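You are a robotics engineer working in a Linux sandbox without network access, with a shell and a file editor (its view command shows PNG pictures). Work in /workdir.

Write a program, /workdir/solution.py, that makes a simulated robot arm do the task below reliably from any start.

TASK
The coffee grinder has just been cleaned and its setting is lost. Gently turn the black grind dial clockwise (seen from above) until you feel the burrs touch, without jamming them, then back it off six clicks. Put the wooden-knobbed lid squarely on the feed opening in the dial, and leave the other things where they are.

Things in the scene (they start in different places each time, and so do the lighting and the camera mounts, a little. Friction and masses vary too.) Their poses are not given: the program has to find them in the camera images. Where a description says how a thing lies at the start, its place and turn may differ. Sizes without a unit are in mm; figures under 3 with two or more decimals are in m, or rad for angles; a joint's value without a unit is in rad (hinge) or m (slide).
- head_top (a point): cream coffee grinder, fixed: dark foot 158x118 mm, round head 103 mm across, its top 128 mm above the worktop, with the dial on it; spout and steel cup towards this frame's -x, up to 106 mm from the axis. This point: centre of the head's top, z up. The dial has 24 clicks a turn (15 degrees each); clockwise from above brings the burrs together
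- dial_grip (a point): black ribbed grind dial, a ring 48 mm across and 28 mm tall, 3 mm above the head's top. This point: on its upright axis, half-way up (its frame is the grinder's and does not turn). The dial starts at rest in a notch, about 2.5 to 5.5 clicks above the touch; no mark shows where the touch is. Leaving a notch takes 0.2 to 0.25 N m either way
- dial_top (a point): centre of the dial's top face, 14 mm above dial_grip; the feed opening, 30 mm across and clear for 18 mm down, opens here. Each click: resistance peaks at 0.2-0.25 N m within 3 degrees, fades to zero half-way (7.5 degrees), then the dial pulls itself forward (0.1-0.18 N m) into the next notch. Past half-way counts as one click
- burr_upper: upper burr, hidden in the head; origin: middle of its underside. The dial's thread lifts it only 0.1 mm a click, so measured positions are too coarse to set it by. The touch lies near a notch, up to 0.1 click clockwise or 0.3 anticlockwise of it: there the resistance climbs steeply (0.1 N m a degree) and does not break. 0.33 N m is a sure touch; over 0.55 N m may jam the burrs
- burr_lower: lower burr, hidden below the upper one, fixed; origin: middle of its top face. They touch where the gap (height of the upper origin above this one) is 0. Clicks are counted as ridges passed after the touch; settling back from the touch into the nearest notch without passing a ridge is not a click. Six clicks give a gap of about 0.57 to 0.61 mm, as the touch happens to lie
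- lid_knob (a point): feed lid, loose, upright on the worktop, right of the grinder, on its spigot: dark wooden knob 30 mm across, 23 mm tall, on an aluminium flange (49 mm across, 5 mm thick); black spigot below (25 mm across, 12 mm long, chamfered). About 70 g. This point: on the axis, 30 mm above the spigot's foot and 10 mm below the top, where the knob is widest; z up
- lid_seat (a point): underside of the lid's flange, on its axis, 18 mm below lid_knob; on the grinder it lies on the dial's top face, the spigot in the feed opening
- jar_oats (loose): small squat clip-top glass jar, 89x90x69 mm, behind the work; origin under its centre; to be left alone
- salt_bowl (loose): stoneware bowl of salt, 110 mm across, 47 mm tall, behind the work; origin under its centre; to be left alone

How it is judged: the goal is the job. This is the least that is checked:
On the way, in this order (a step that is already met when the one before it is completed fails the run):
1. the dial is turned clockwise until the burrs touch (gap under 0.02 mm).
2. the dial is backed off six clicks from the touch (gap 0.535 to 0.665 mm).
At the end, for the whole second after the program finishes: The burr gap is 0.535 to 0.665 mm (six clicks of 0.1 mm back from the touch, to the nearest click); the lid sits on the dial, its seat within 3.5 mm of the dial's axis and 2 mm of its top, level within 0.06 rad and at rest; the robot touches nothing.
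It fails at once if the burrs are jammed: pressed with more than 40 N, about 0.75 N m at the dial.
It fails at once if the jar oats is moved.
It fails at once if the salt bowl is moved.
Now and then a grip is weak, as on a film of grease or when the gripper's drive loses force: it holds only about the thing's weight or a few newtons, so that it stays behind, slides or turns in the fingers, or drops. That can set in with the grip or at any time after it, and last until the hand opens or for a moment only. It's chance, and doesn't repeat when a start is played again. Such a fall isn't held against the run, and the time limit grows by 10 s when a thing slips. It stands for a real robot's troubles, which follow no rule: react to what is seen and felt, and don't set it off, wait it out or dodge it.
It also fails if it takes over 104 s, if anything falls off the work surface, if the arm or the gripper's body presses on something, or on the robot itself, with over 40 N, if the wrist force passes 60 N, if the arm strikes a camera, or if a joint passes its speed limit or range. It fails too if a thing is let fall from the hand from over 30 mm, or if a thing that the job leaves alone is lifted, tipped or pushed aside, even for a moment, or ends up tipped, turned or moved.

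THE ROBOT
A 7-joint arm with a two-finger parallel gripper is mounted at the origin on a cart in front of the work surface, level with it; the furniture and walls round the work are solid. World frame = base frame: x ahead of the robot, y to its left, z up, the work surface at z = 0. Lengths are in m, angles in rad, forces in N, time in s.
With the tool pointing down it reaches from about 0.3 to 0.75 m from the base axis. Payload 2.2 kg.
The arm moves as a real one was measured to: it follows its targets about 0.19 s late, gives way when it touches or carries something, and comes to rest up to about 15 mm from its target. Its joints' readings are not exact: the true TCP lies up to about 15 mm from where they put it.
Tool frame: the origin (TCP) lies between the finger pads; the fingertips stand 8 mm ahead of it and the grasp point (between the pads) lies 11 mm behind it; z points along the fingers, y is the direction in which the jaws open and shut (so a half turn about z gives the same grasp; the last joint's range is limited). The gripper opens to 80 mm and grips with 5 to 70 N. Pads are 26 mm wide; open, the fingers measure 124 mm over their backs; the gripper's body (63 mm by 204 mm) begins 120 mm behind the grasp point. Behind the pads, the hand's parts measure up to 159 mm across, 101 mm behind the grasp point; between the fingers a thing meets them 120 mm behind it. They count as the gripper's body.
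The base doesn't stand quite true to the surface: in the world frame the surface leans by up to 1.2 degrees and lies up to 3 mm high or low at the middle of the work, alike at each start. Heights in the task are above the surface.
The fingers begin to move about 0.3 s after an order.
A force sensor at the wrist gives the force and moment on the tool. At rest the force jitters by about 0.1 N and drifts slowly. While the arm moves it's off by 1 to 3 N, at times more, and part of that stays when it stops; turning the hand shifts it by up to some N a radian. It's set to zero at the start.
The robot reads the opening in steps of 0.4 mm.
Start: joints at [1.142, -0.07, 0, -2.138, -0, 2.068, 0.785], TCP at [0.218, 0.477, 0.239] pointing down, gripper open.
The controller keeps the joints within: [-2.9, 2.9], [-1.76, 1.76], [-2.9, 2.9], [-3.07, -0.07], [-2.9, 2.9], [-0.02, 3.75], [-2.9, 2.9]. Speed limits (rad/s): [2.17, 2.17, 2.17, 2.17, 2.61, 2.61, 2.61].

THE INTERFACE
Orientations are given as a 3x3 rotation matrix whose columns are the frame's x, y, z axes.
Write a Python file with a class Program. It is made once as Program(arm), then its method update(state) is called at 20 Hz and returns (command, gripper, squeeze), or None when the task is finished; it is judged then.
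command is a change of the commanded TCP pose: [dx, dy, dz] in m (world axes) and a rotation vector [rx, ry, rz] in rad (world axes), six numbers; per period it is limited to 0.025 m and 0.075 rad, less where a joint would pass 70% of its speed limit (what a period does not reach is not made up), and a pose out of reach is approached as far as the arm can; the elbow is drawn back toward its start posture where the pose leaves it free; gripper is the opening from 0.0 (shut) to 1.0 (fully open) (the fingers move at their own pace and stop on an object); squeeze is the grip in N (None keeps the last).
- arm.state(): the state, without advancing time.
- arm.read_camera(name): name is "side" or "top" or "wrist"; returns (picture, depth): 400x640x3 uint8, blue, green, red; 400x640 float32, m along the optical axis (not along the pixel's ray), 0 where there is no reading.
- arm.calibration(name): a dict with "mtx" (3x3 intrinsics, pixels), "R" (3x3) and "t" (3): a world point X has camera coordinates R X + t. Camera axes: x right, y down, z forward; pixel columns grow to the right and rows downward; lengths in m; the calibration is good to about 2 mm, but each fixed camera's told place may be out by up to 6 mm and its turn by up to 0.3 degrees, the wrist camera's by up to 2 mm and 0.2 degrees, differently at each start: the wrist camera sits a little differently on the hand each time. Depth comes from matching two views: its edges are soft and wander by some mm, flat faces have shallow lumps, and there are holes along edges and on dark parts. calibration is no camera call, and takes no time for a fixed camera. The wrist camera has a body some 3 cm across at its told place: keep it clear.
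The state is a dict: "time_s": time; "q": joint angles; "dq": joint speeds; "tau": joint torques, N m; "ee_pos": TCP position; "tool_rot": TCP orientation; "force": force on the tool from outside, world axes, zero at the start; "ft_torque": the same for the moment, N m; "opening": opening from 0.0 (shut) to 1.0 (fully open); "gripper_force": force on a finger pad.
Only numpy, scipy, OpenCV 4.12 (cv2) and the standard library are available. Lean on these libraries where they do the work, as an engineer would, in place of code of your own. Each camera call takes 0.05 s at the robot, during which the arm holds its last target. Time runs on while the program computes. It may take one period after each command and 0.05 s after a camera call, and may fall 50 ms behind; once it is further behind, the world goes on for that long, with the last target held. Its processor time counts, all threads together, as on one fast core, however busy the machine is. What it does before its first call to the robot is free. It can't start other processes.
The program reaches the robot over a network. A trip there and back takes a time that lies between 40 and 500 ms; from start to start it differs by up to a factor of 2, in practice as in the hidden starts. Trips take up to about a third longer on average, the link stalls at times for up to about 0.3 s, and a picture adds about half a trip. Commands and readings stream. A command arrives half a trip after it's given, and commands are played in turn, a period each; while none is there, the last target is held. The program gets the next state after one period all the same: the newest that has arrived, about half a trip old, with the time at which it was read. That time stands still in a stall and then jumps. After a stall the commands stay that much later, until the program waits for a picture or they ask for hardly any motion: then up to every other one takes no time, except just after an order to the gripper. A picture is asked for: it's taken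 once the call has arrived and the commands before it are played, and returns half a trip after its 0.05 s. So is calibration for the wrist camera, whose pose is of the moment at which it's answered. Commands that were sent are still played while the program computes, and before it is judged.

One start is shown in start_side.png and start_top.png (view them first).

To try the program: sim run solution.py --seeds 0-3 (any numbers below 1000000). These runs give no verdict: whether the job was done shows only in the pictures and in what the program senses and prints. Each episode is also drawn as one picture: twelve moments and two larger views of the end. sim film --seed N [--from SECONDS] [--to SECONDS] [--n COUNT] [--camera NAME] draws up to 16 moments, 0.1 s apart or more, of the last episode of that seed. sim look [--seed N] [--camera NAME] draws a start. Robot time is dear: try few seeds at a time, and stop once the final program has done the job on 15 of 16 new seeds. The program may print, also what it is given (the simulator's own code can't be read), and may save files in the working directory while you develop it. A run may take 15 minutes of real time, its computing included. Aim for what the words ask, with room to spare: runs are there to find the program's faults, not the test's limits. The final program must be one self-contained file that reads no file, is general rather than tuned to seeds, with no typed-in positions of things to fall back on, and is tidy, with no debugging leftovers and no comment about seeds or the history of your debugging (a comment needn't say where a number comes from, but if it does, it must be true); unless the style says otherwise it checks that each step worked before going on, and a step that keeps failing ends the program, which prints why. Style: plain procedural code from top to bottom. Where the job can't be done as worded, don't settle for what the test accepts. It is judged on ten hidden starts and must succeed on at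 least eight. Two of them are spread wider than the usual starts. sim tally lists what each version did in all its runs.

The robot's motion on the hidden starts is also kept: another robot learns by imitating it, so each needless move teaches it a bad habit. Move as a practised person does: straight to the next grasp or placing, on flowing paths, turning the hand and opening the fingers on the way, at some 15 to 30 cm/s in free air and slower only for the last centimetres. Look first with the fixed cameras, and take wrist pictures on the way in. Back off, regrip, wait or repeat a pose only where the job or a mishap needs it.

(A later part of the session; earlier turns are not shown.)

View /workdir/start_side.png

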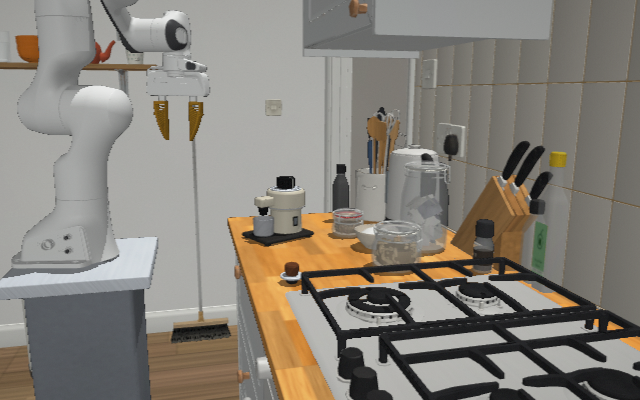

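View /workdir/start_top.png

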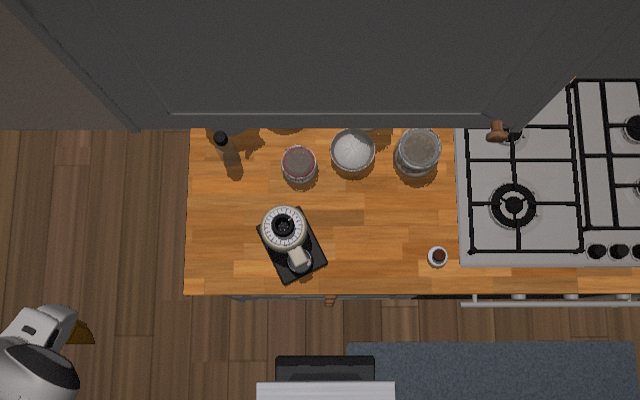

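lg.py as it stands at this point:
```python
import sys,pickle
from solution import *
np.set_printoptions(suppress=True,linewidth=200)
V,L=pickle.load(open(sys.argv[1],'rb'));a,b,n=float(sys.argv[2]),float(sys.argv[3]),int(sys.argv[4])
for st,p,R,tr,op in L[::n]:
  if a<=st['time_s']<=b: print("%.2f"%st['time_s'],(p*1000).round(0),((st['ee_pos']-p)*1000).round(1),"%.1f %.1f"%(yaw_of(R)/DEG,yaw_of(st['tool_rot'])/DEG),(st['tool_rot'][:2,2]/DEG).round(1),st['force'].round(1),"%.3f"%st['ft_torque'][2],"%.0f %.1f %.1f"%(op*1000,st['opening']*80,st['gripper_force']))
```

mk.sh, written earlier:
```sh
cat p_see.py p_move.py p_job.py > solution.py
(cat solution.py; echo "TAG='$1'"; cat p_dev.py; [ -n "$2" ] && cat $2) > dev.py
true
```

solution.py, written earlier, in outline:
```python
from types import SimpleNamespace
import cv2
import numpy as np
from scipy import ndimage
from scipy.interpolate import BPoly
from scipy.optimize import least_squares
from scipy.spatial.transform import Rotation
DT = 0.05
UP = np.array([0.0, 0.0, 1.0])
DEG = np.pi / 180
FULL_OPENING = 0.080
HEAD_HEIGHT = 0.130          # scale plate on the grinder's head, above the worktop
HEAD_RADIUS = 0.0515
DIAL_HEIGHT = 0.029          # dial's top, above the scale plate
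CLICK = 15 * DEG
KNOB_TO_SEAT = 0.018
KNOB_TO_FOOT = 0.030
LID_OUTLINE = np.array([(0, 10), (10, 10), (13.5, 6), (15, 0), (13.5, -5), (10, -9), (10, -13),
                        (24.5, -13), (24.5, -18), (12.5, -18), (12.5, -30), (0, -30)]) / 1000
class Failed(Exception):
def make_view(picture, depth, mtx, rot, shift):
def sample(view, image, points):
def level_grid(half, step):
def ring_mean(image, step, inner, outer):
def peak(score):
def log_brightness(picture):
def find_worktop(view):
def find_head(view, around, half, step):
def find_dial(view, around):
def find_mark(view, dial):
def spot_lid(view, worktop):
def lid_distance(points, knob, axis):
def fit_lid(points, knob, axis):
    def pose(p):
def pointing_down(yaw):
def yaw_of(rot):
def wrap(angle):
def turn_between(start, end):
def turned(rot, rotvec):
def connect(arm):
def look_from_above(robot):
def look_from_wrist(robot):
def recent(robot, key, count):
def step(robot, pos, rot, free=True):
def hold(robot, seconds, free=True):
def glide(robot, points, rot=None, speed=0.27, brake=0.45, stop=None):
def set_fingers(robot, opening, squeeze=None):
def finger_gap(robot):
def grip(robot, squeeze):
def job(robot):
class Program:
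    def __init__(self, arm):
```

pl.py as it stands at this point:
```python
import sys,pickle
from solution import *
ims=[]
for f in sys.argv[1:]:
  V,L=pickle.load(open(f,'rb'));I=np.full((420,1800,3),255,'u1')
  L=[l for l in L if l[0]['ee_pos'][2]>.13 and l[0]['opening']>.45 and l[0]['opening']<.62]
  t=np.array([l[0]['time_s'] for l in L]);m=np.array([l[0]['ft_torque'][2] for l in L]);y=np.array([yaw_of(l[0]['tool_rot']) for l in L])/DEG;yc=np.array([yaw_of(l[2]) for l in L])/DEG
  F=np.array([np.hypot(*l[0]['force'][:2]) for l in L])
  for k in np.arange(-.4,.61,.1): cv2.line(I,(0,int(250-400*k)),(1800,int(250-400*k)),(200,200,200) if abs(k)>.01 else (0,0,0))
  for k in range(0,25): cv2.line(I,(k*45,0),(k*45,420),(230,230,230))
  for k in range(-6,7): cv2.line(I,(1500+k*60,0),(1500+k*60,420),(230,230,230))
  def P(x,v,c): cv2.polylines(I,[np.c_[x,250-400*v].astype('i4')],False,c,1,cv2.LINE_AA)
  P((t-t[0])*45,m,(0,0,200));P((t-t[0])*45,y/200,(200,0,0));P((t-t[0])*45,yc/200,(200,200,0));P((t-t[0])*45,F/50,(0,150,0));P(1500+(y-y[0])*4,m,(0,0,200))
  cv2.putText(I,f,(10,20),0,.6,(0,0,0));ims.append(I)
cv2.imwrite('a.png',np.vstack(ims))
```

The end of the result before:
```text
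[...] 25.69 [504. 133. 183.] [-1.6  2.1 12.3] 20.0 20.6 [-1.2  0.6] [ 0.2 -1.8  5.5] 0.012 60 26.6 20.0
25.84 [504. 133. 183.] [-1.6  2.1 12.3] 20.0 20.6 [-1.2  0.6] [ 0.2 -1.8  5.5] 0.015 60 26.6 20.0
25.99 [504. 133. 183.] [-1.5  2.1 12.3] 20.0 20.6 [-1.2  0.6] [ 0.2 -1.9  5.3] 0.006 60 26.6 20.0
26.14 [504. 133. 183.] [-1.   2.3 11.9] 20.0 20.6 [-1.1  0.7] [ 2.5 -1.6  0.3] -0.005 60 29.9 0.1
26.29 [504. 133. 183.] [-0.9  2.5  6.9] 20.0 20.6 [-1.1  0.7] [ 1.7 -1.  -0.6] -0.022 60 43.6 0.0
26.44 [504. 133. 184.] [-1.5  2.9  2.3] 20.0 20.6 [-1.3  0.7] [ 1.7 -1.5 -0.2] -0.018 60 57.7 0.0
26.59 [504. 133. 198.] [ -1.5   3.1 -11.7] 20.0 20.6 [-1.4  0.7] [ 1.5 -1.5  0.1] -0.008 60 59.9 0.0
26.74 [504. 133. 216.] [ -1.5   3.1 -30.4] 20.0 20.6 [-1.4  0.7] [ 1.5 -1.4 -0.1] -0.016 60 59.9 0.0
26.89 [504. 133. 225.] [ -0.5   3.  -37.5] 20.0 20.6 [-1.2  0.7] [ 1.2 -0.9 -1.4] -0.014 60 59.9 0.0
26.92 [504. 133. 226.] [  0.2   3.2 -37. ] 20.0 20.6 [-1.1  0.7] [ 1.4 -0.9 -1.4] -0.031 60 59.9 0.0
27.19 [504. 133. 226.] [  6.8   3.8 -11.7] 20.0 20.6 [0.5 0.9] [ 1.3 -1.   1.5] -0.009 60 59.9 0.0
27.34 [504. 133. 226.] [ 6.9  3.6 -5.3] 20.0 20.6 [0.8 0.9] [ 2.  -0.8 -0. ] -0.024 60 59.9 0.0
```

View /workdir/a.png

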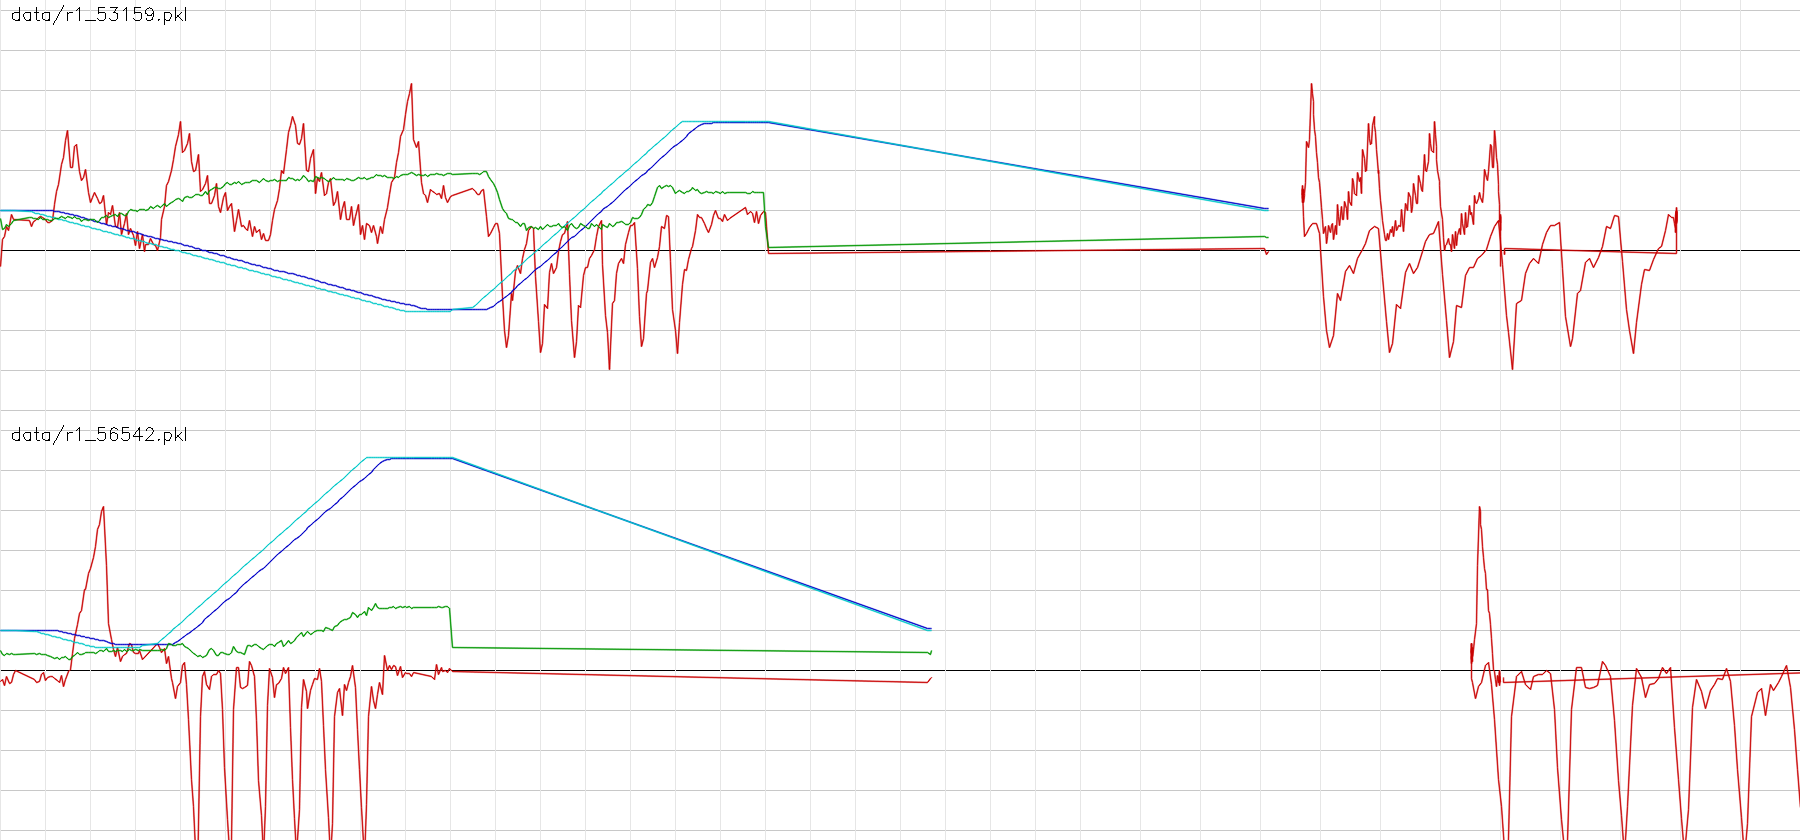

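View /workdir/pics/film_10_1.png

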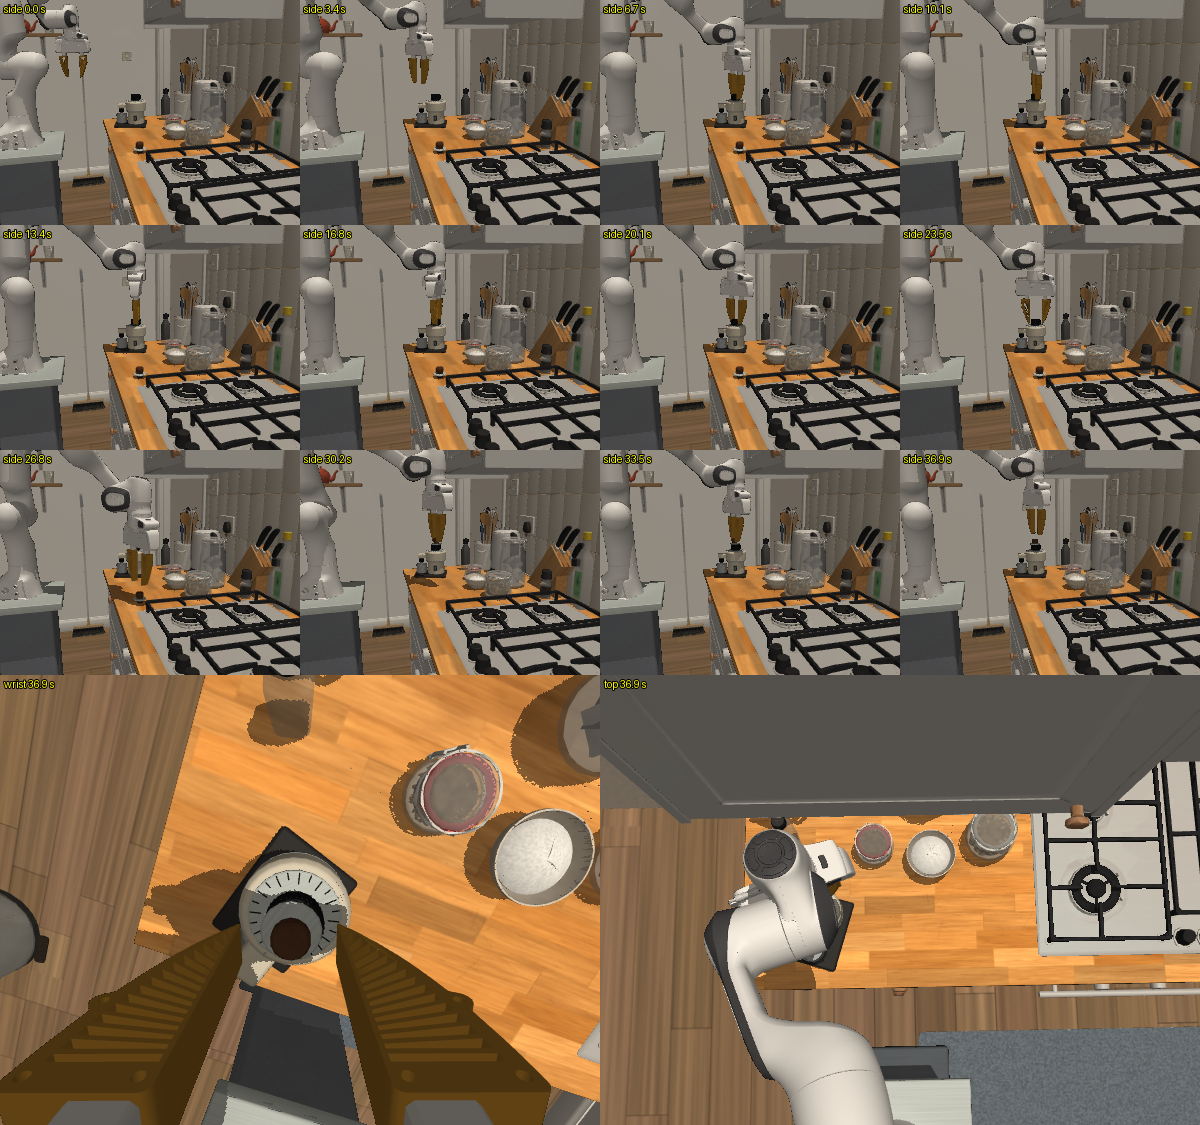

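```bash
cd /workdir; cat > pl2.py <<'E'
import sys,pickle
from solution import *
ims=[]
for f in sys.argv[1:]:
  V,L=pickle.load(open(f,'rb'));I=np.full((520,1800,3),255,'u1')
  L=[l for l in L if l[0]['ee_pos'][2]>.13 and l[0]['opening']>.45 and l[0]['opening']<.62 and l[4]==0]
  m=np.array([l[0]['ft_torque'][2] for l in L]);y=np.array([yaw_of(l[0]['tool_rot']) for l in L])/DEG;tau=np.array([l[0]['tau'][6] for l in L])
  for k in np.arange(-.6,.61,.1): cv2.line(I,(0,int(260-400*k)),(1800,int(260-400*k)),(200,200,200) if abs(k)>.01 else (0,0,0))
  x0=20-(y.min()-y[0])*16
  for k in range(-8,9): cv2.line(I,(int(x0+k*240),0),(int(x0+k*240),520),(200,200,200))
  def P(x,v,c):
    p=np.c_[x,260-400*v].astype('i4');cv2.polylines(I,[p],False,c,1,cv2.LINE_AA)
    for q in p: cv2.circle(I,tuple(q.tolist()),2,c,-1)
  P(x0+(y-y[0])*16,tau*.7,(230,200,150));P(x0+(y-y[0])*16,m,(0,0,200))
  cv2.putText(I,f,(10,20),0,.6,(0,0,0));ims.append(I)
cv2.imwrite('a.png',np.vstack(ims))
E
python3 pl2.py data/r1*
cat > vw.py <<'E'
import sys,pickle,cv2,numpy as np
R=[]
for f in sys.argv[1:]:
  V,L=pickle.load(open(f,'rb'))
  R+=[cv2.resize(v[0][0][130:310,235:415],None,fx=2,fy=2,interpolation=cv2.INTER_CUBIC) for v in V[1:]]
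  while len(R)%5: R.append(R[0]*0)
cv2.imwrite('b.png',np.vstack([np.hstack(R[i:i+5]) for i in range(0,len(R),5)]))
E
python3 vw.py data/r1*;  python3 lg.py data/r1_53159.pkl 5.5 9 2
```

View /workdir/a.png

View /workdir/b.png

```text
5.55 [515. 158. 151.] [ 1.2 -0.5 -0.2] 20.0 19.7 [-0.1 -0.8] [-1.3 -0.3  0.1] 0.016 0 72.1 0.0
5.65 [515. 158. 151.] [ 1.2 -0.1 -0.3] 20.0 19.7 [-0.1 -0.7] [-1.6 -0.2 -0.2] -0.012 0 72.1 0.0
5.75 [515. 158. 151.] [ 1.2  0.1 -0.3] 20.0 19.7 [-0.1 -0.6] [-1.6 -0.   0.2] -0.018 0 67.3 0.0
5.85 [515. 158. 151.] [ 1.3  0.3 -0.3] 20.0 19.7 [-0.1 -0.6] [-1.7 -0.3  0.1] -0.011 0 58.0 0.0
5.93 [515. 158. 151.] [ 1.4  0.3 -0.3] 20.0 19.7 [-0.1 -0.5] [-0.1 -5.4  0.5] 0.128 0 49.9 3.5
6.05 [515. 158. 151.] [ 2.2 -2.  -0.3] 20.0 19.6 [-0.2 -0.3] [-2.  -1.6  1.2] 0.026 0 44.4 40.1
6.14 [515. 158. 151.] [ 2.2 -1.9 -0.3] 20.0 19.6 [-0.2 -0.2] [-2.  -2.4  2.4] 0.060 0 44.4 40.1
6.25 [515. 158. 151.] [ 2.2 -2.  -0.4] 20.0 19.6 [-0.2 -0.2] [-2.5 -2.1  3. ] 0.088 0 44.4 40.1
6.66 [515. 158. 151.] [ 2.3 -2.  -0.4] 19.4 19.6 [-0.2 -0.1] [-3.2 -2.5  3.6] 0.073 0 44.4 40.1
6.75 [515. 158. 151.] [ 2.3 -2.  -0.4] 18.8 19.6 [-0.2 -0.1] [-3.1 -2.4  3.7] 0.072 0 44.4 40.1
6.86 [515. 158. 151.] [ 2.3 -2.  -0.4] 18.2 19.6 [-0.2 -0.1] [-3.1 -2.3  3.7] 0.082 0 44.4 40.1
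6.95 [515. 158. 151.] [ 2.3 -2.  -0.4] 17.6 19.6 [-0.2 -0.1] [-3.1 -2.2  3.5] 0.082 0 44.4 40.1
7.06 [515. 158. 151.] [ 2.3 -2.  -0.4] 17.0 19.6 [-0.2 -0.1] [-3.2 -2.   3.6] 0.068 0 44.4 40.1
7.16 [515. 158. 151.] [ 2.3 -2.  -0.4] 16.4 19.5 [-0.2 -0.1] [-3.2 -1.8  3.4] 0.074 0 44.4 40.1
7.26 [515. 158. 151.] [ 2.3 -2.  -0.4] 15.8 19.3 [-0.2 -0.1] [-3.3 -2.2  3.5] 0.147 0 44.4 40.1
7.36 [515. 158. 151.] [ 2.3 -2.1 -0.4] 15.2 18.9 [-0.2 -0.1] [-3.5 -2.3  3.9] 0.213 0 44.4 40.1
7.46 [515. 158. 151.] [ 2.3 -2.1 -0.4] 14.6 18.4 [-0.3 -0.1] [-3.1 -2.3  4. ] 0.273 0 44.4 40.1
7.56 [515. 158. 151.] [ 2.3 -2.1 -0.4] 14.0 17.9 [-0.3 -0. ] [-3.4 -2.3  3.6] 0.207 0 44.4 40.1
7.66 [515. 158. 151.] [ 2.3 -2.2 -0.4] 13.4 17.3 [-0.3 -0. ] [-3.4 -2.5  3.9] 0.258 0 44.4 40.1
7.76 [515. 158. 151.] [ 2.3 -2.2 -0.4] 12.8 16.7 [-0.3 -0. ] [-2.9 -2.7  4.2] 0.195 0 44.4 40.1
7.86 [515. 158. 151.] [ 2.3 -2.3 -0.4] 12.2 16.1 [-0.3  0. ] [-3.  -2.3  3.7] 0.181 0 44.4 40.1
7.96 [515. 158. 151.] [ 2.4 -2.3 -0.4] 11.6 15.4 [-0.3  0. ] [-2.8 -2.4  3.9] 0.143 0 44.4 40.1
8.06 [515. 158. 151.] [ 2.4 -2.3 -0.4] 11.0 14.7 [-0.3  0. ] [-3.3 -2.   4.1] 0.131 0 44.4 40.1
8.16 [515. 158. 151.] [ 2.4 -2.4 -0.4] 10.4 14.1 [-0.3  0. ] [-2.7 -2.3  3.9] 0.128 0 44.4 40.1
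8.26 [515. 158. 151.] [ 2.4 -2.4 -0.4] 9.8 13.4 [-0.3  0.1] [-3.3 -2.4  3.9] 0.118 0 44.4 40.1
8.36 [515. 158. 151.] [ 2.4 -2.5 -0.4] 9.2 12.8 [-0.3  0.1] [-3.3 -2.7  3.9] 0.064 0 44.4 40.1
8.46 [515. 158. 151.] [ 2.4 -2.5 -0.4] 8.6 12.2 [-0.3  0.1] [-3.4 -2.5  3.8] 0.089 0 44.4 40.1
8.56 [515. 158. 151.] [ 2.4 -2.5 -0.4] 8.0 11.5 [-0.3  0.1] [-3.7 -2.5  3.9] 0.058 0 44.4 40.1
8.66 [515. 158. 151.] [ 2.4 -2.6 -0.4] 7.4 10.9 [-0.3  0.1] [-3.9 -2.5  3.8] 0.093 0 44.4 40.1
8.76 [515. 158. 151.] [ 2.5 -2.6 -0.4] 6.8 10.3 [-0.3  0.1] [-3.5 -2.6  4.1] 0.067 0 44.4 40.1
8.86 [515. 158. 151.] [ 2.4 -2.7 -0.4] 6.2 9.6 [-0.3  0.1] [-3.9 -2.8  4.2] 0.038 0 44.4 40.1
8.96 [515. 158. 151.] [ 2.5 -2.7 -0.4] 5.6 9.0 [-0.3  0.1] [-4.3 -2.6  4. ] 0.036 0 44.4 40.1
```

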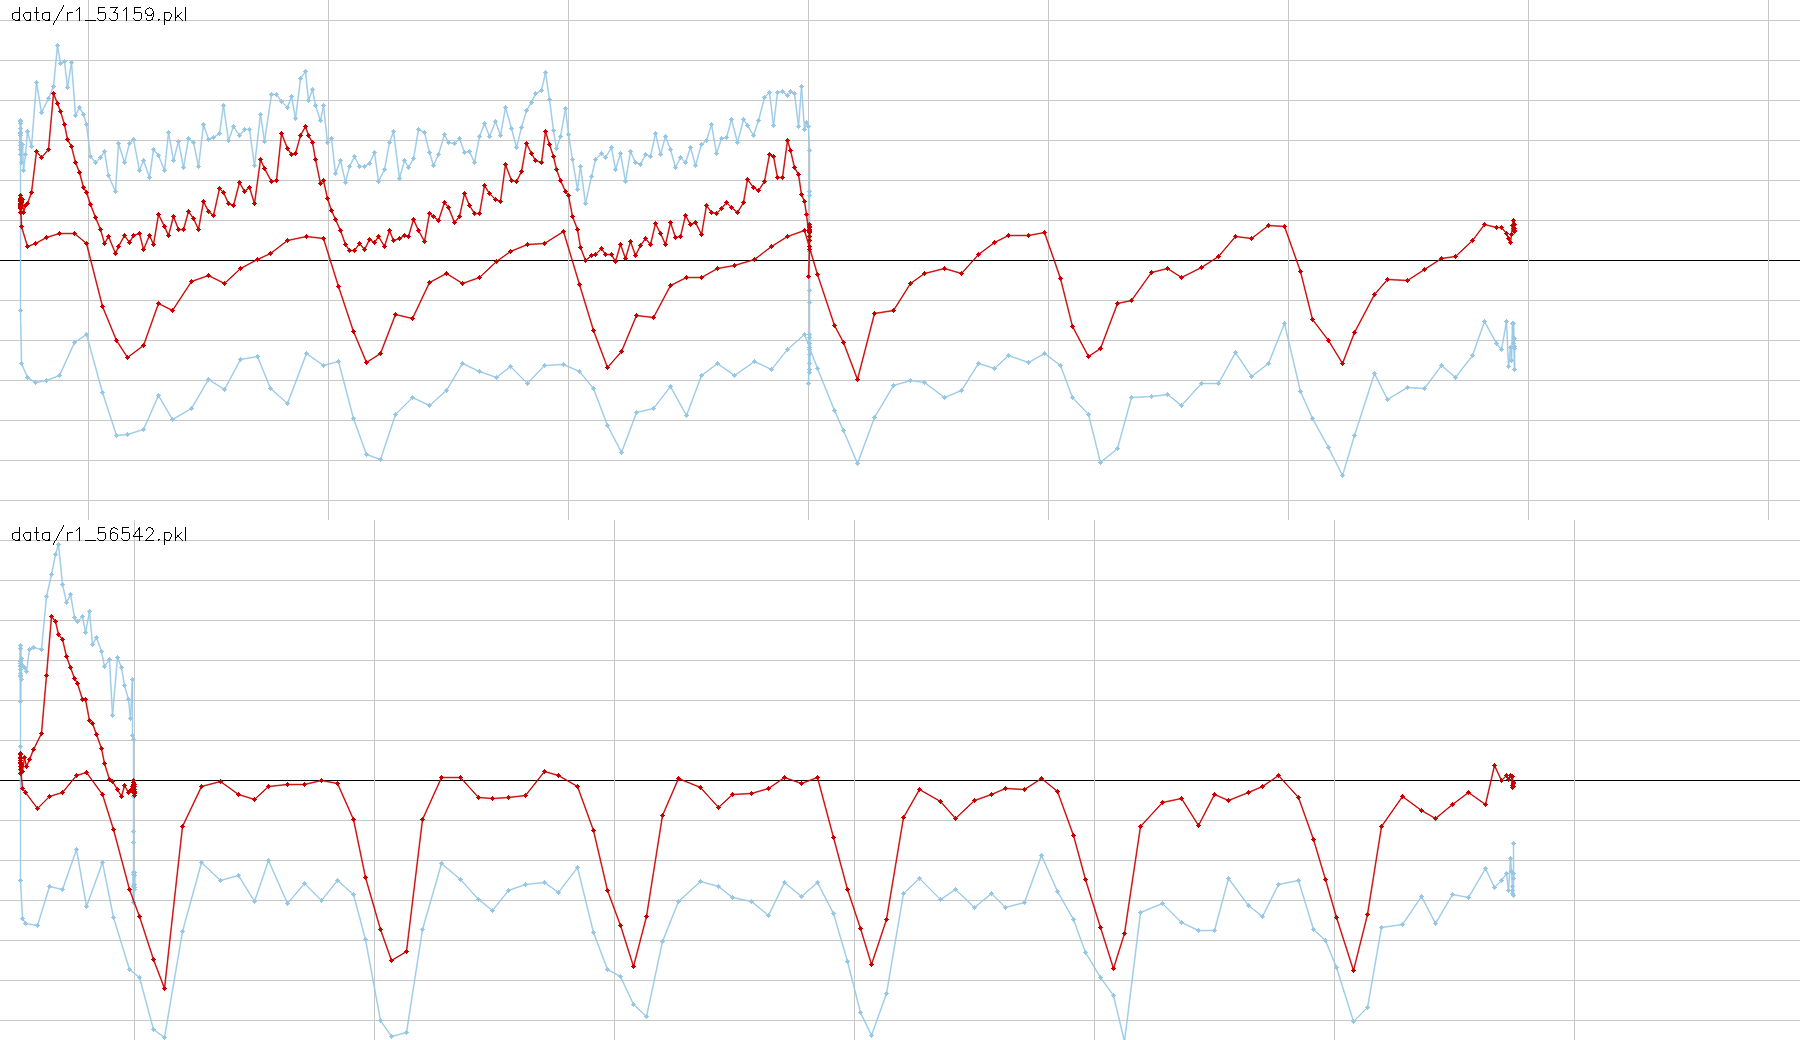

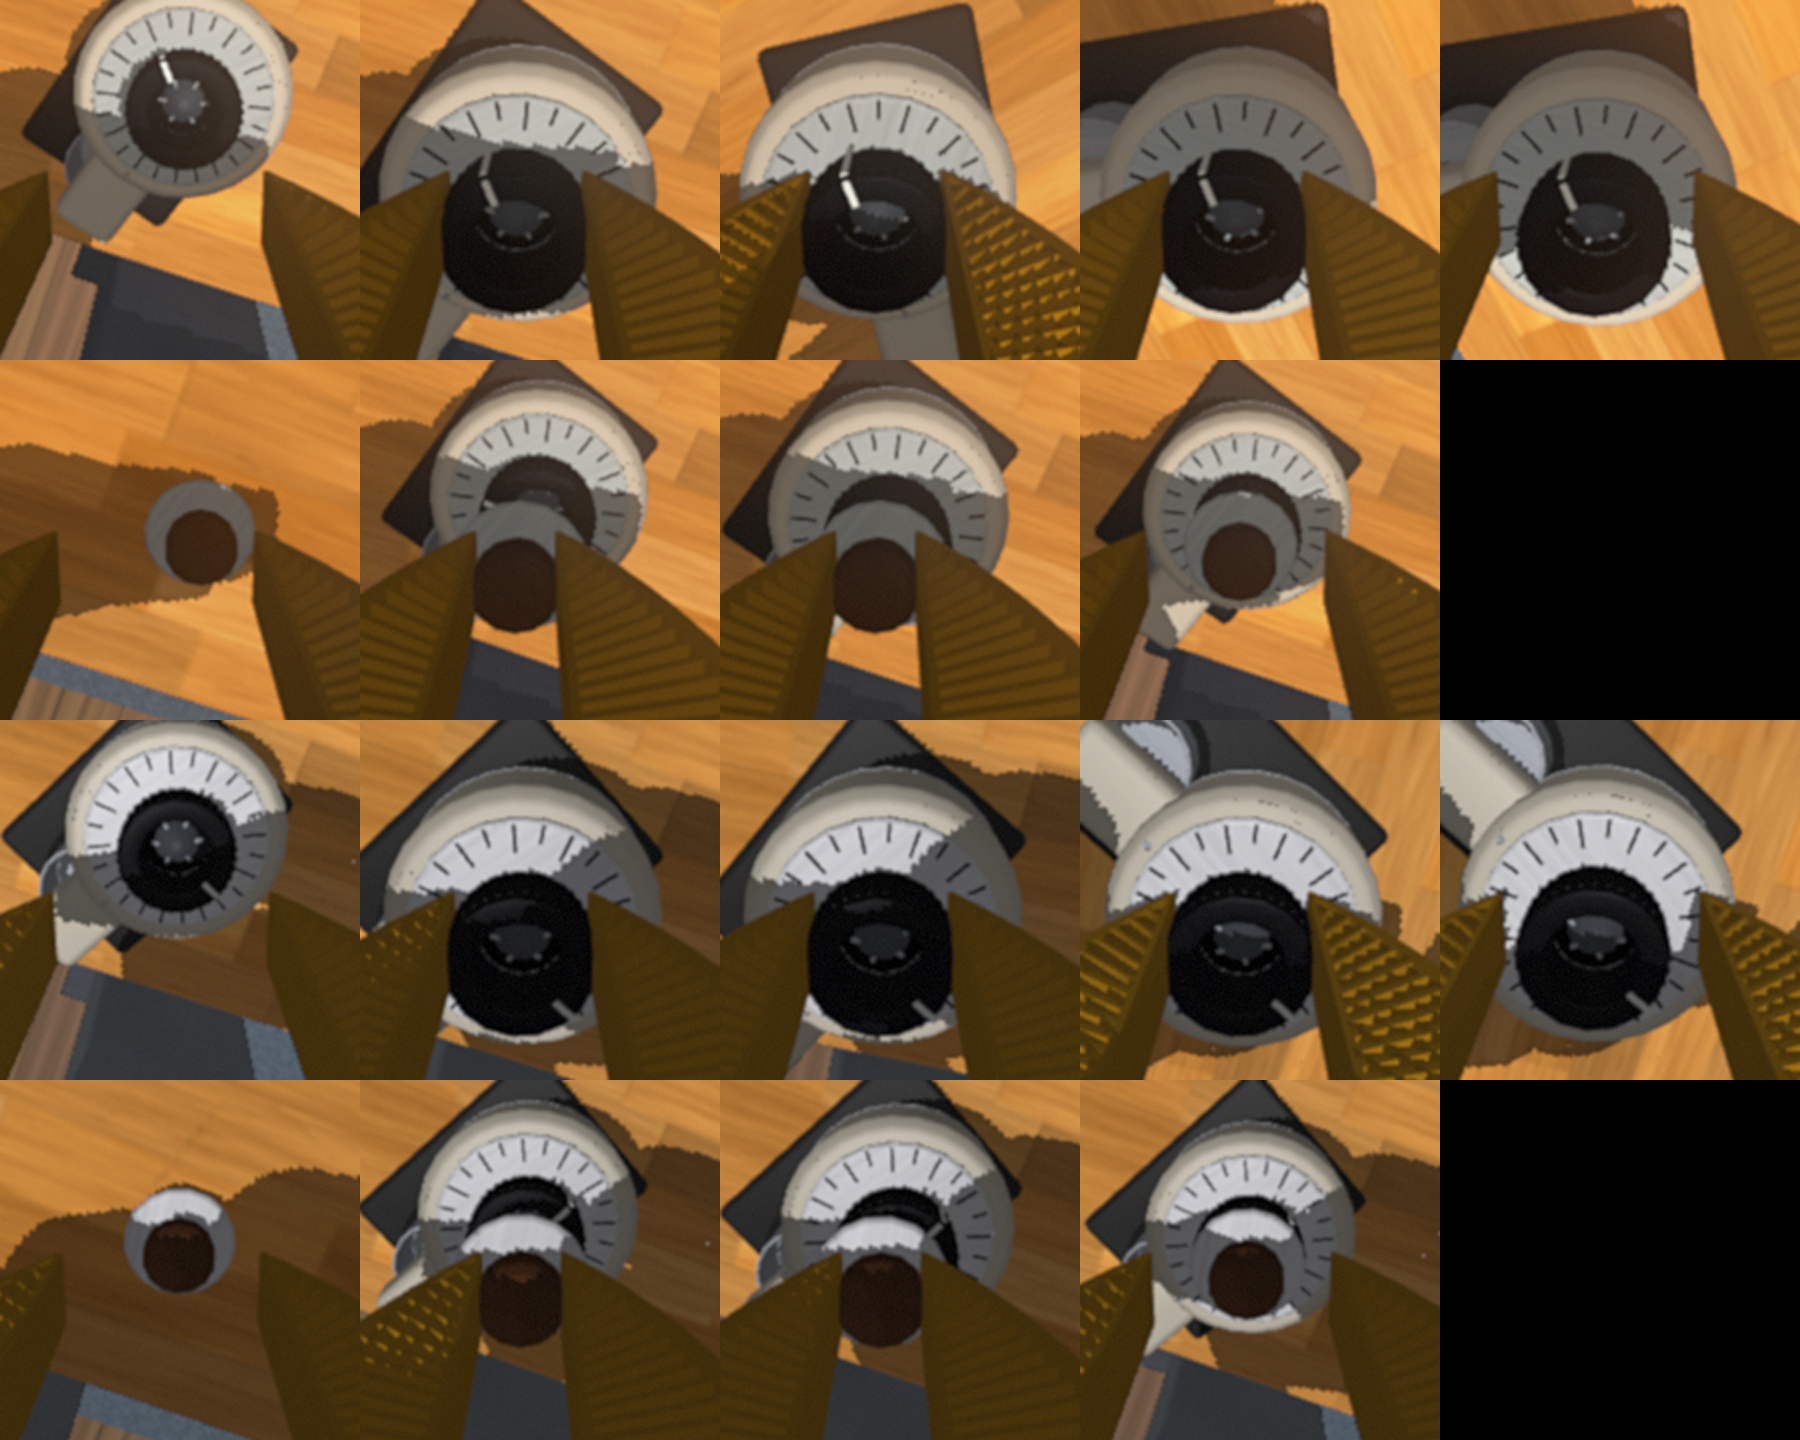

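```bash
cd /workdir; cat > x1.py <<'E'
def job(robot):
    view = look_from_above(robot)
    worktop = find_worktop(view)
    dial0 = find_head(view, worktop + HEAD_HEIGHT * UP, 0.4, 0.004) + DIAL_HEIGHT * UP
    set_fingers(robot, 0.072)
    yield from glide(robot, [dial0 + 0.055 * UP], pointing_down(20 * DEG))
    yield from hold(robot, 0.3)
    view = look_from_wrist(robot)
    dial = find_dial(view, dial0)
    yield from glide(robot, [np.r_[dial[:2], robot.pos[2] - 0.01], dial - 0.015 * UP], speed=0.15, brake=0.2)
    yield from hold(robot, 0.6)
    p0=robot.pos.copy()
    yaw=20*DEG
    for name,sq,dp,rate,regrip in [("12",12,[0,0,0],12,0),("20",20,[0,0,0],12,0),("40",40,[0,0,0],12,0),("40 up",40,[0,0,.006],12,0),("40 down",40,[0,0,-.006],12,0),("40 side",40,[.01,0,0],12,0),("70",70,[0,0,0],12,0),("re20",20,[0,0,0],12,1)]:
        if regrip:
            set_fingers(robot,.06); yield from hold(robot,.9,False)
        robot.pos=p0+dp
        yield from grip(robot,sq)
        n=len(robot.states)
        for sgn in (1,-1):
            for _ in range(int(24/rate/DT)):
                yaw+=sgn*rate*DEG*DT
                yield from step(robot, robot.pos, pointing_down(yaw), False)
        yield from hold(robot,.4,False)
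        m=[s['ft_torque'][2] for s in robot.states[n:]]
        print(name,robot.state['time_s'],"%.3f %.3f"%(min(m),max(m)),recent(robot,'force',60),finger_gap(robot))
E
sh mk.sh x1 x1.py; sim run dev.py --seeds 0; python3 - <<'E'
import re
s=open('pl.py').read().replace("*45","*36").replace("range(0,25)","range(0,50)").replace(";P(1500+(y-y[0])*4,m,(0,0,200))","").replace("(420,1800","(500,1800")
open('pl.py','w').write(s)
E
python3 pl.py data/x1*
```

View /workdir/a.png

```text
seed 0: ran (47.28 s, 0.38 s of it while the program computed)
  peaks (forces smoothed over 0.04 s; joint_speed as a share of its limit): {'wrist_N': 11.02, 'joint_speed': 0.17}
  printed:
    12 10.15 -0.450 0.433 [ 1.0163 -0.6344  0.295 ] 0.04547180124223602
    20 15.1 -0.417 0.417 [ 1.9479 -0.8227 -1.1595] 0.04510211180124224
    40 20.05 -0.432 0.431 [ 2.9608 -0.9921 -2.6246] 0.04473242236024844
    40 up 25.0 -0.441 0.413 [ 4.9622 -0.6727 -8.2407] 0.04473242236024844
    40 down 29.9417 -0.432 0.462 [ 4.1487 -1.3533 -2.1918] 0.04473242236024844
    40 side 34.9 -0.484 0.445 [ 1.51   -1.1962 -3.2369] 0.04473242236024844
    70 39.8417 -0.453 0.475 [ 3.7908 -1.7426 -4.9526] 0.04399304347826087
    re20 45.7917 -0.491 0.451 [ 4.0277 -1.1014 -0.1532] 0.04510211180124224
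    saved data/x1_56542.pkl
seed 0 drawn, picture: /workdir/pics/film_11_0.png
1 run
```

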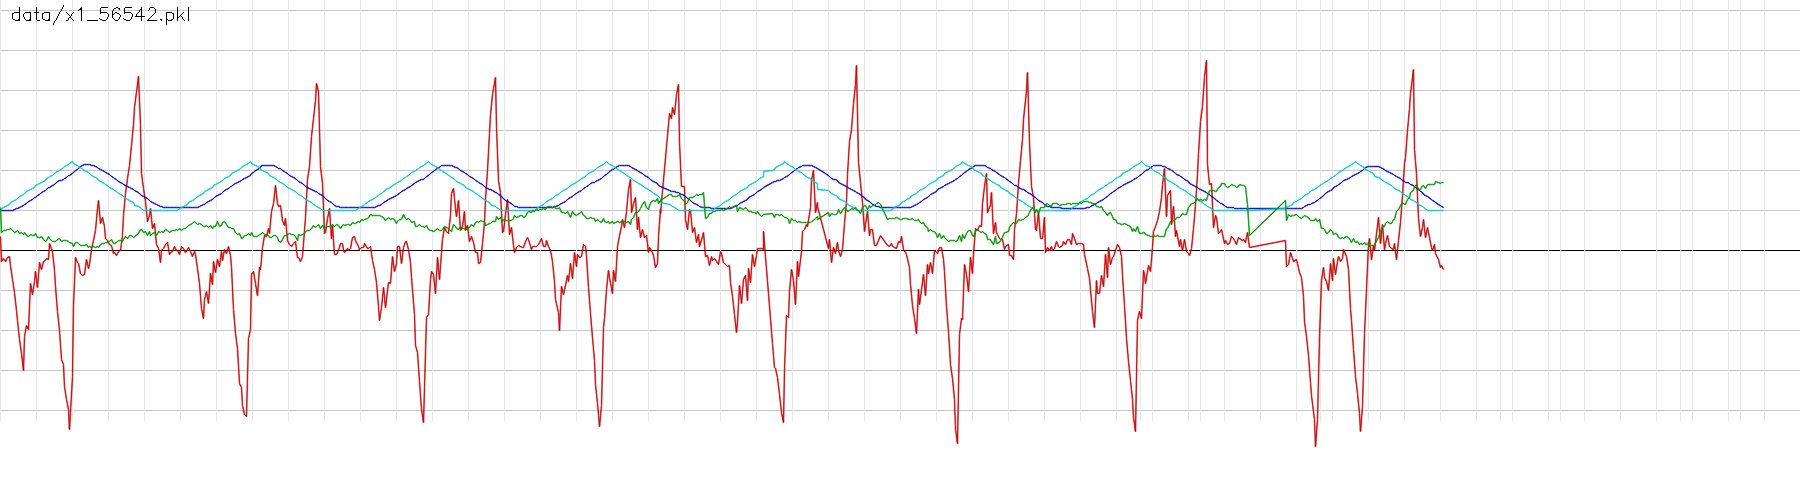

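```bash
cd /workdir; cat > t2.py <<'E'
from solution import *
import pickle,glob,time
np.set_printoptions(suppress=True,linewidth=200,precision=4)
for f in sorted(glob.glob('data/r1*')):
    V,L=pickle.load(open(f,'rb'));d0=find_dial(make_view(*V[1][0]),V[1][1]['ee_pos']-.05*UP)
    for a,st in V[-3:]:
        v=make_view(*a);d=find_dial(v,d0);P=v.points.reshape(-1,3);T=(P-st['ee_pos'])@st['tool_rot']
        gap=st['opening']*.08+.0034
        fing=(abs(T[:,1])>gap/2-.004)&(T[:,2]<.011)&(abs(T[:,0])<.017)|(T[:,2]<-.016)
        m=(np.hypot(*(P-d0)[:,:2].T)<.04)&(P[:,2]>d0[2]+.003)&~fing
        p=P[m];k,ax,q=fit_lid(p,np.r_[d0[:2],np.percentile(p[:,2],90)-.01],UP)
        print(len(p),d,st['ee_pos'],(k-st['ee_pos'])@st['tool_rot']*1000,ax,round(q,2),'foot-dial',(k-.03*ax-d)*1000)
# friction model
DH=[(0,.333,0),(0,0,-1),(0,.316,1),(.0825,0,1),(-.0825,.384,-1),(0,0,1),(.088,0,1)]
def jac(q,p):
    R=np.eye(3);o=np.zeros(3);c=[]
    for (a,d,al),t in zip(DH,q):
        o=o+a*R[:,0];R=R@Rotation.from_euler('XZ',[al*np.pi/2,t]).as_matrix();o=o+d*R[:,2];c.append(np.r_[np.cross(R[:,2],p-o),R[:,2]])
    return np.array(c).T,(p-o)@R
E
python3 t2.py; cat >> t2.py <<'E'
from scipy.signal import lfilter
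for f in sorted(glob.glob('data/r1*')):
    V,L=pickle.load(open(f,'rb'))
    print(jac(L[0][0]['q'],L[0][0]['ee_pos'])[1])
    for i,(st,p,R,tr,op) in enumerate(L):
        if i>12 and i%4==0 and np.linalg.norm(p-L[i-9][1])<.02 and not(.5<st['opening']<.6):
            J=jac(st['q'],st['ee_pos'])[0];_,p,R,tr,_=L[i-8]
            e=np.r_[p+tr[:3]-st['ee_pos'],turn_between(st['tool_rot'],turned(R,tr[3:]))]
            print("%.2f"%st['time_s'],(e[:3]*1000).round(1),(np.linalg.pinv(J)@e/DEG).round(2),((st['q']-L[i-4][0]['q'])/DEG).round(2))
E
python3 t2.py | tail -n +7
```

```text
2388 [0.5159 0.1553 0.1656] [0.5135 0.1589 0.2135] [-1.8026 -1.1145  0.8507] [-0.024   0.0663  0.9975] 0.89 foot-dial [-3.7731  2.009  17.0914]
2296 [0.5129 0.1563 0.1654] [0.5143 0.1575 0.1858] [-1.9391 -1.1885  0.4954] [0.0221 0.0658 0.9976] 0.93 foot-dial [ -1.4809  -0.31   -10.0389]
2271 [0.5134 0.1558 0.1661] [0.5208 0.159  0.224 ] [-9.7801 -1.9223 39.8593] [0.0019 0.0001 1.    ] 0.9 foot-dial [ -1.7609   1.5353 -12.2041]
2347 [0.5045 0.1314 0.1653] [0.5033 0.1307 0.2112] [-0.0053 -0.772   0.9724] [ 0.011  -0.0405  0.9991] 0.88 foot-dial [-1.8322  1.2382 14.9255]
2142 [0.5025 0.1314 0.1653] [0.502  0.1353 0.195 ] [-0.3943 -0.8796  0.5088] [ 0.1268 -0.0075  0.9919] 0.9 foot-dial [-4.9978  4.8039 -0.5862]
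2055 [0.5025 0.1309 0.1659] [0.51   0.1349 0.2213] [-8.3304 -0.0941 37.1098] [0.0074 0.0184 0.9998] 0.9 foot-dial [ -0.0471   1.0117 -11.9002]
[-0.     -0.      0.3043]
3.78 [ 7.5  3.3 -1.9] [ 0.11  1.23  0.01  0.92  0.11  0.65 -0.42] [-2.44  1.92 -0.32  1.68 -0.    0.12 -1.35]
4.35 [ 4.   2.1 -0. ] [ 0.02  0.32 -0.07  0.23  0.35  0.63 -0.67] [-2.31  1.75  1.46  1.44 -0.   -0.   -0.83]
5.35 [ 2.2  4.9 -1.5] [-0.14  0.2   0.09 -0.14  1.46  1.   -1.23] [-0.95  1.69  0.97  0.    0.52  1.35 -0.31]
5.55 [ 2.3  5.1 -1.5] [-0.14  0.2   0.11 -0.16  1.47  1.08 -1.23] [-0.88  0.53  0.87  0.    0.3   0.42 -0.19]
5.75 [ 2.1  5.1 -1.4] [-0.13  0.18  0.12 -0.18  1.45  1.06 -1.21] [-0.81  0.    0.79 -0.    0.18  0.06 -0.13]
5.93 [ 1.6  5.2 -1.4] [-0.12  0.08  0.13 -0.3   1.47  1.11 -1.21] [-0.7   0.    0.66  0.    0.1   0.05 -0.1 ]
23.16 [ 2.   4.4 -1.3] [ 0.08  0.18  0.16 -0.13  0.45  0.93 -0.61] [ 0.    0.    0.09 -0.02  0.    0.08 -0.  ]
23.37 [ 1.9  4.2 -1.3] [ 0.07  0.18  0.16 -0.14  0.45  0.91 -0.6 ] [-0.    0.    0.01  0.    0.    0.02 -0.  ]
23.93 [ 2.   4.2 -1.3] [ 0.07  0.18  0.15 -0.13  0.45  0.91 -0.6 ] [ 0.  0.  0. -0. -0. -0. -0.]
26.33 [ 2.3  2.7 -3.1] [-0.12  0.22  0.14 -0.39  1.49  1.04 -1.18] [-0.95  3.61  0.3  -0.26  0.7   3.38 -0.32]
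26.88 [ 2.2  1.  -0.2] [-0.19 -0.13  0.11 -0.37  1.14  0.87 -1.12] [-1.89  1.46  1.98  0.01  0.7   1.23 -0.32]
27.68 [ 2.   1.1 -3.8] [-0.52  0.4   0.47 -0.33  1.69  1.23 -1.6 ] [-1.04  2.13  1.01  0.    0.63  1.86 -0.61]
27.89 [ 2.3  0.4 -1.9] [-0.6   0.16  0.47 -0.33  1.64  1.13 -1.62] [-0.89  0.85  0.89 -0.    0.16  0.71 -0.18]
28.09 [ 2.   0.5 -2.1] [-0.56  0.16  0.45 -0.36  1.55  1.12 -1.56] [-0.79  0.02  0.7  -0.    0.    0.09 -0.07]
28.49 [ 1.3  0.6 -2.6] [-0.48  0.19  0.4  -0.4   1.3   1.11 -1.43] [-0.64 -0.    0.57 -0.   -0.    0.12 -0.01]
31.49 [-2.9 -0.4  3.4] [ 0.18 -0.08  0.19  0.62 -0.8  -1.46  1.36] [ 2.37  3.12 -1.28  2.21 -0.69 -0.    1.69]
31.69 [-1.9 -0.7  2.1] [ 0.16  0.32  0.18  0.94 -0.95 -1.58  1.44] [ 0.09 -0.   -0.04  0.03 -0.01 -0.    0.02]
31.90 [-0.8 -0.5  0.9] [ 0.18  0.47  0.18  0.9  -1.03 -1.28  1.49] [ 0.47  0.15 -0.46  0.   -0.12  0.    0.07]
32.10 [-0.1 -0.3 -0.4] [ 0.19  0.31  0.17  0.39 -1.02 -0.47  1.48] [ 0.84  0.46 -0.82 -0.   -0.21  0.    0.14]
32.29 [ 0.9 -0.  -1.4] [ 0.2   0.1   0.16 -0.13 -1.01  0.39  1.47] [ 0.81  0.52 -0.78  0.   -0.2  -0.    0.15]
32.49 [ 1.6  0.2 -2.7] [ 0.21 -0.09  0.15 -0.67 -0.99  1.23  1.44] [ 0.8   0.52 -0.77 -0.03 -0.19  0.14  0.15]
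32.70 [ 0.4 -0.  -3. ] [ 0.22 -0.21  0.14 -0.88 -0.96  1.28  1.44] [ 0.77  0.46 -0.75 -0.4  -0.2   1.09  0.14]
32.90 [ 0.7  0.  -3.4] [ 0.23 -0.21  0.13 -0.97 -1.    1.48  1.47] [ 0.69  0.33 -0.66 -0.53 -0.1   1.04  0.09]
33.10 [ 0.9  0.  -2.1] [ 0.22 -0.32  0.12 -0.91 -0.97  1.39  1.45] [ 0.64  0.1  -0.62 -0.13 -0.03  0.24  0.02]
33.60 [ 1.   0.  -2.1] [ 0.21 -0.33  0.12 -0.92 -0.92  1.39  1.41] [ 1.23 -0.   -1.22  0.    0.   -0.    0.  ]
33.79 [ 1. -0. -2.] [ 0.21 -0.33  0.11 -0.92 -0.92  1.39  1.41] [ 0.08  0.   -0.07 -0.   -0.   -0.   -0.  ]
34.00 [ 0.9 -0.  -2.1] [ 0.2  -0.33  0.11 -0.92 -0.9   1.39  1.4 ] [ 0.35 -0.   -0.35  0.   -0.    0.   -0.  ]
34.39 [ 0.7  0.2 -2. ] [ 0.21 -0.33  0.12 -0.92 -0.87  1.36  1.38] [ 0.43 -0.   -0.42  0.    0.    0.   -0.  ]
35.00 [-6.2 -1.4  8.6] [ 0.16 -1.22  0.14 -0.06 -0.58 -1.62  1.17] [ 0.35 -1.32 -0.33  1.1   0.   -1.14 -0.  ]
35.20 [-6.9 -1.4  3.3] [ 0.13 -0.63  0.15 -0.02 -0.51 -1.52  1.13] [ 0.33 -1.28 -0.31  0.52  0.   -1.14  0.  ]
[-0.     -0.      0.3043]
4.03 [3.1 3.  0.3] [ 0.09  0.17 -0.03  0.1   0.43  0.66 -0.61] [-2.85  2.27  1.46  1.82  0.    0.01 -1.29]
4.83 [ 0.4  4.2 -2.8] [-0.02  0.11 -0.01 -0.45  1.32  1.05 -1.11] [-1.12  2.85  0.95 -0.11  0.73  2.44 -0.6 ]
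5.02 [-0.1  4.  -2.1] [-0.07 -0.19  0.02 -0.75  1.38  1.28 -1.19] [-0.94  1.54  0.94 -0.1   0.52  1.27 -0.33]
5.22 [-0.6  4.1 -2.5] [-0.07 -0.26  0.04 -0.93  1.38  1.45 -1.18] [-0.95  0.41  0.94 -0.01  0.32  0.3  -0.21]
5.41 [-1.5  4.  -2.5] [-0.06 -0.41  0.05 -1.11  1.37  1.49 -1.17] [-0.78 -0.    0.76 -0.01  0.19  0.04 -0.14]
15.81 [ 0.6  1.8 -2.5] [-0.09 -0.06 -0.03 -0.67  0.91  1.25 -1.13] [-0.12  0.    0.   -0.02 -0.    0.32 -0.09]
16.02 [-0.   2.5 -2.6] [-0.05 -0.06  0.01 -0.67  0.91  1.16 -1.07] [-0.09  0.   -0.   -0.    0.    0.09 -0.06]
16.57 [-0.   2.5 -2.6] [-0.05 -0.07  0.01 -0.67  0.91  1.16 -1.07] [-0.  0.  0. -0.  0.  0.  0.]
18.78 [ 0.3 -0.1 -2.1] [ 0.01  0.06  0.1  -0.43 -0.41  0.88  1.62] [-0.67  3.21 -0.   -1.18 -0.    4.17  2.08]
19.26 [-0.2  0.1 -0.1] [ 0.02 -0.36  0.02 -0.64 -0.28  0.85  1.07] [-0.74  2.12  0.78 -0.13 -0.    2.09  0.78]
20.06 [ 0.7  1.2 -2.7] [-0.1   0.21  0.12 -0.42  0.89  1.08 -0.49] [-0.54  2.58  0.49 -0.18  0.    2.49  0.  ]
20.26 [ 1.2  1.3 -2. ] [-0.2   0.09  0.19 -0.49  1.16  1.21 -0.75] [-0.45  1.27  0.45  0.   -0.    1.06 -0.  ]
20.46 [ 1.2  1.5 -2. ] [-0.23  0.09  0.23 -0.51  1.32  1.23 -0.9 ] [-0.43  0.14  0.42 -0.    0.    0.14 -0.  ]
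20.66 [ 1.   1.8 -2.2] [-0.26  0.11  0.26 -0.53  1.48  1.24 -1.08] [-0.41 -0.    0.4  -0.    0.04  0.07  0.  ]
20.86 [ 1.   1.8 -2.5] [-0.3   0.14  0.29 -0.55  1.59  1.31 -1.27] [-0.36  0.    0.37  0.    0.09  0.05  0.  ]
21.06 [ 0.9  1.6 -2.5] [-0.29  0.14  0.26 -0.55  1.5   1.3  -1.22] [-0.3  -0.    0.3   0.    0.03  0.01 -0.  ]
23.06 [1.1 4.1 1.8] [ 0.05  0.91  0.09  1.52  0.5  -1.46  0.97] [ 1.4   2.4   0.18  1.5  -0.    0.    1.73]
23.64 [-3.   3.8  2.6] [ 0.13  0.13  0.15  0.74  0.44 -1.41  0.92] [ 0.67  1.39 -0.7   1.02 -0.   -0.    0.19]
23.84 [-2.2  3.5  2.5] [ 0.12  0.33  0.14  0.98  0.36 -1.52  0.95] [ 0.3   0.09 -0.25  0.   -0.    0.    0.04]
24.04 [-1.3  3.1  1. ] [ 0.12  0.27  0.16  0.59  0.17 -0.85  1.04] [ 0.67  0.41 -0.54 -0.   -0.    0.    0.15]
24.06 [-1.5  3.7 -4. ] [ 0.17  0.59  0.23  0.18  0.01 -0.12  1.24] [ 0.06  0.04 -0.05 -0.    0.   -0.    0.02]
24.43 [ 0.9  2.4 -1.9] [ 0.13  0.09  0.18 -0.28 -0.2   0.73  1.2 ] [ 1.07  0.9  -0.88  0.   -0.    0.    0.25]
24.63 [ 1.5  2.4 -6.6] [ 0.17  0.32  0.22 -0.79 -0.4   1.7   1.32] [ 0.29  0.19 -0.28 -0.    0.    0.    0.05]
24.83 [  1.2   1.6 -10.6] [ 0.17  0.42  0.23 -1.31 -0.64  2.44  1.4 ] [ 0.53  0.31 -0.51 -0.02 -0.    0.39  0.09]
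25.04 [  0.9   1.2 -11.9] [ 0.18  0.53  0.24 -1.38 -0.76  2.53  1.41] [ 0.54  0.   -0.54 -0.11  0.    0.31  0.06]
25.69 [  0.9   1.1 -11.9] [ 0.18  0.53  0.24 -1.38 -0.78  2.51  1.41] [ 1.44  0.   -1.44 -0.01 -0.    0.02  0.02]
25.89 [  0.9   1.2 -11.9] [ 0.18  0.53  0.24 -1.37 -0.79  2.51  1.41] [ 0.1  0.  -0.1 -0.   0.  -0.   0. ]
26.09 [  0.9   1.2 -11.9] [ 0.18  0.53  0.24 -1.37 -0.79  2.51  1.41] [ 0.24 -0.   -0.24 -0.   -0.    0.01  0.  ]
26.49 [ 0.8  0.3 -3.1] [ 0.16 -0.21  0.18 -0.9  -0.82  1.43  1.38] [ 0.38  0.36 -0.32 -0.07 -0.    0.19  0.04]
27.28 [-6.6 -2.9  5.4] [ 0.08 -0.86  0.21  0.06 -1.04 -1.74  1.46] [ 0.36 -2.26 -0.42  1.63 -0.13 -2.09  0.03]
```

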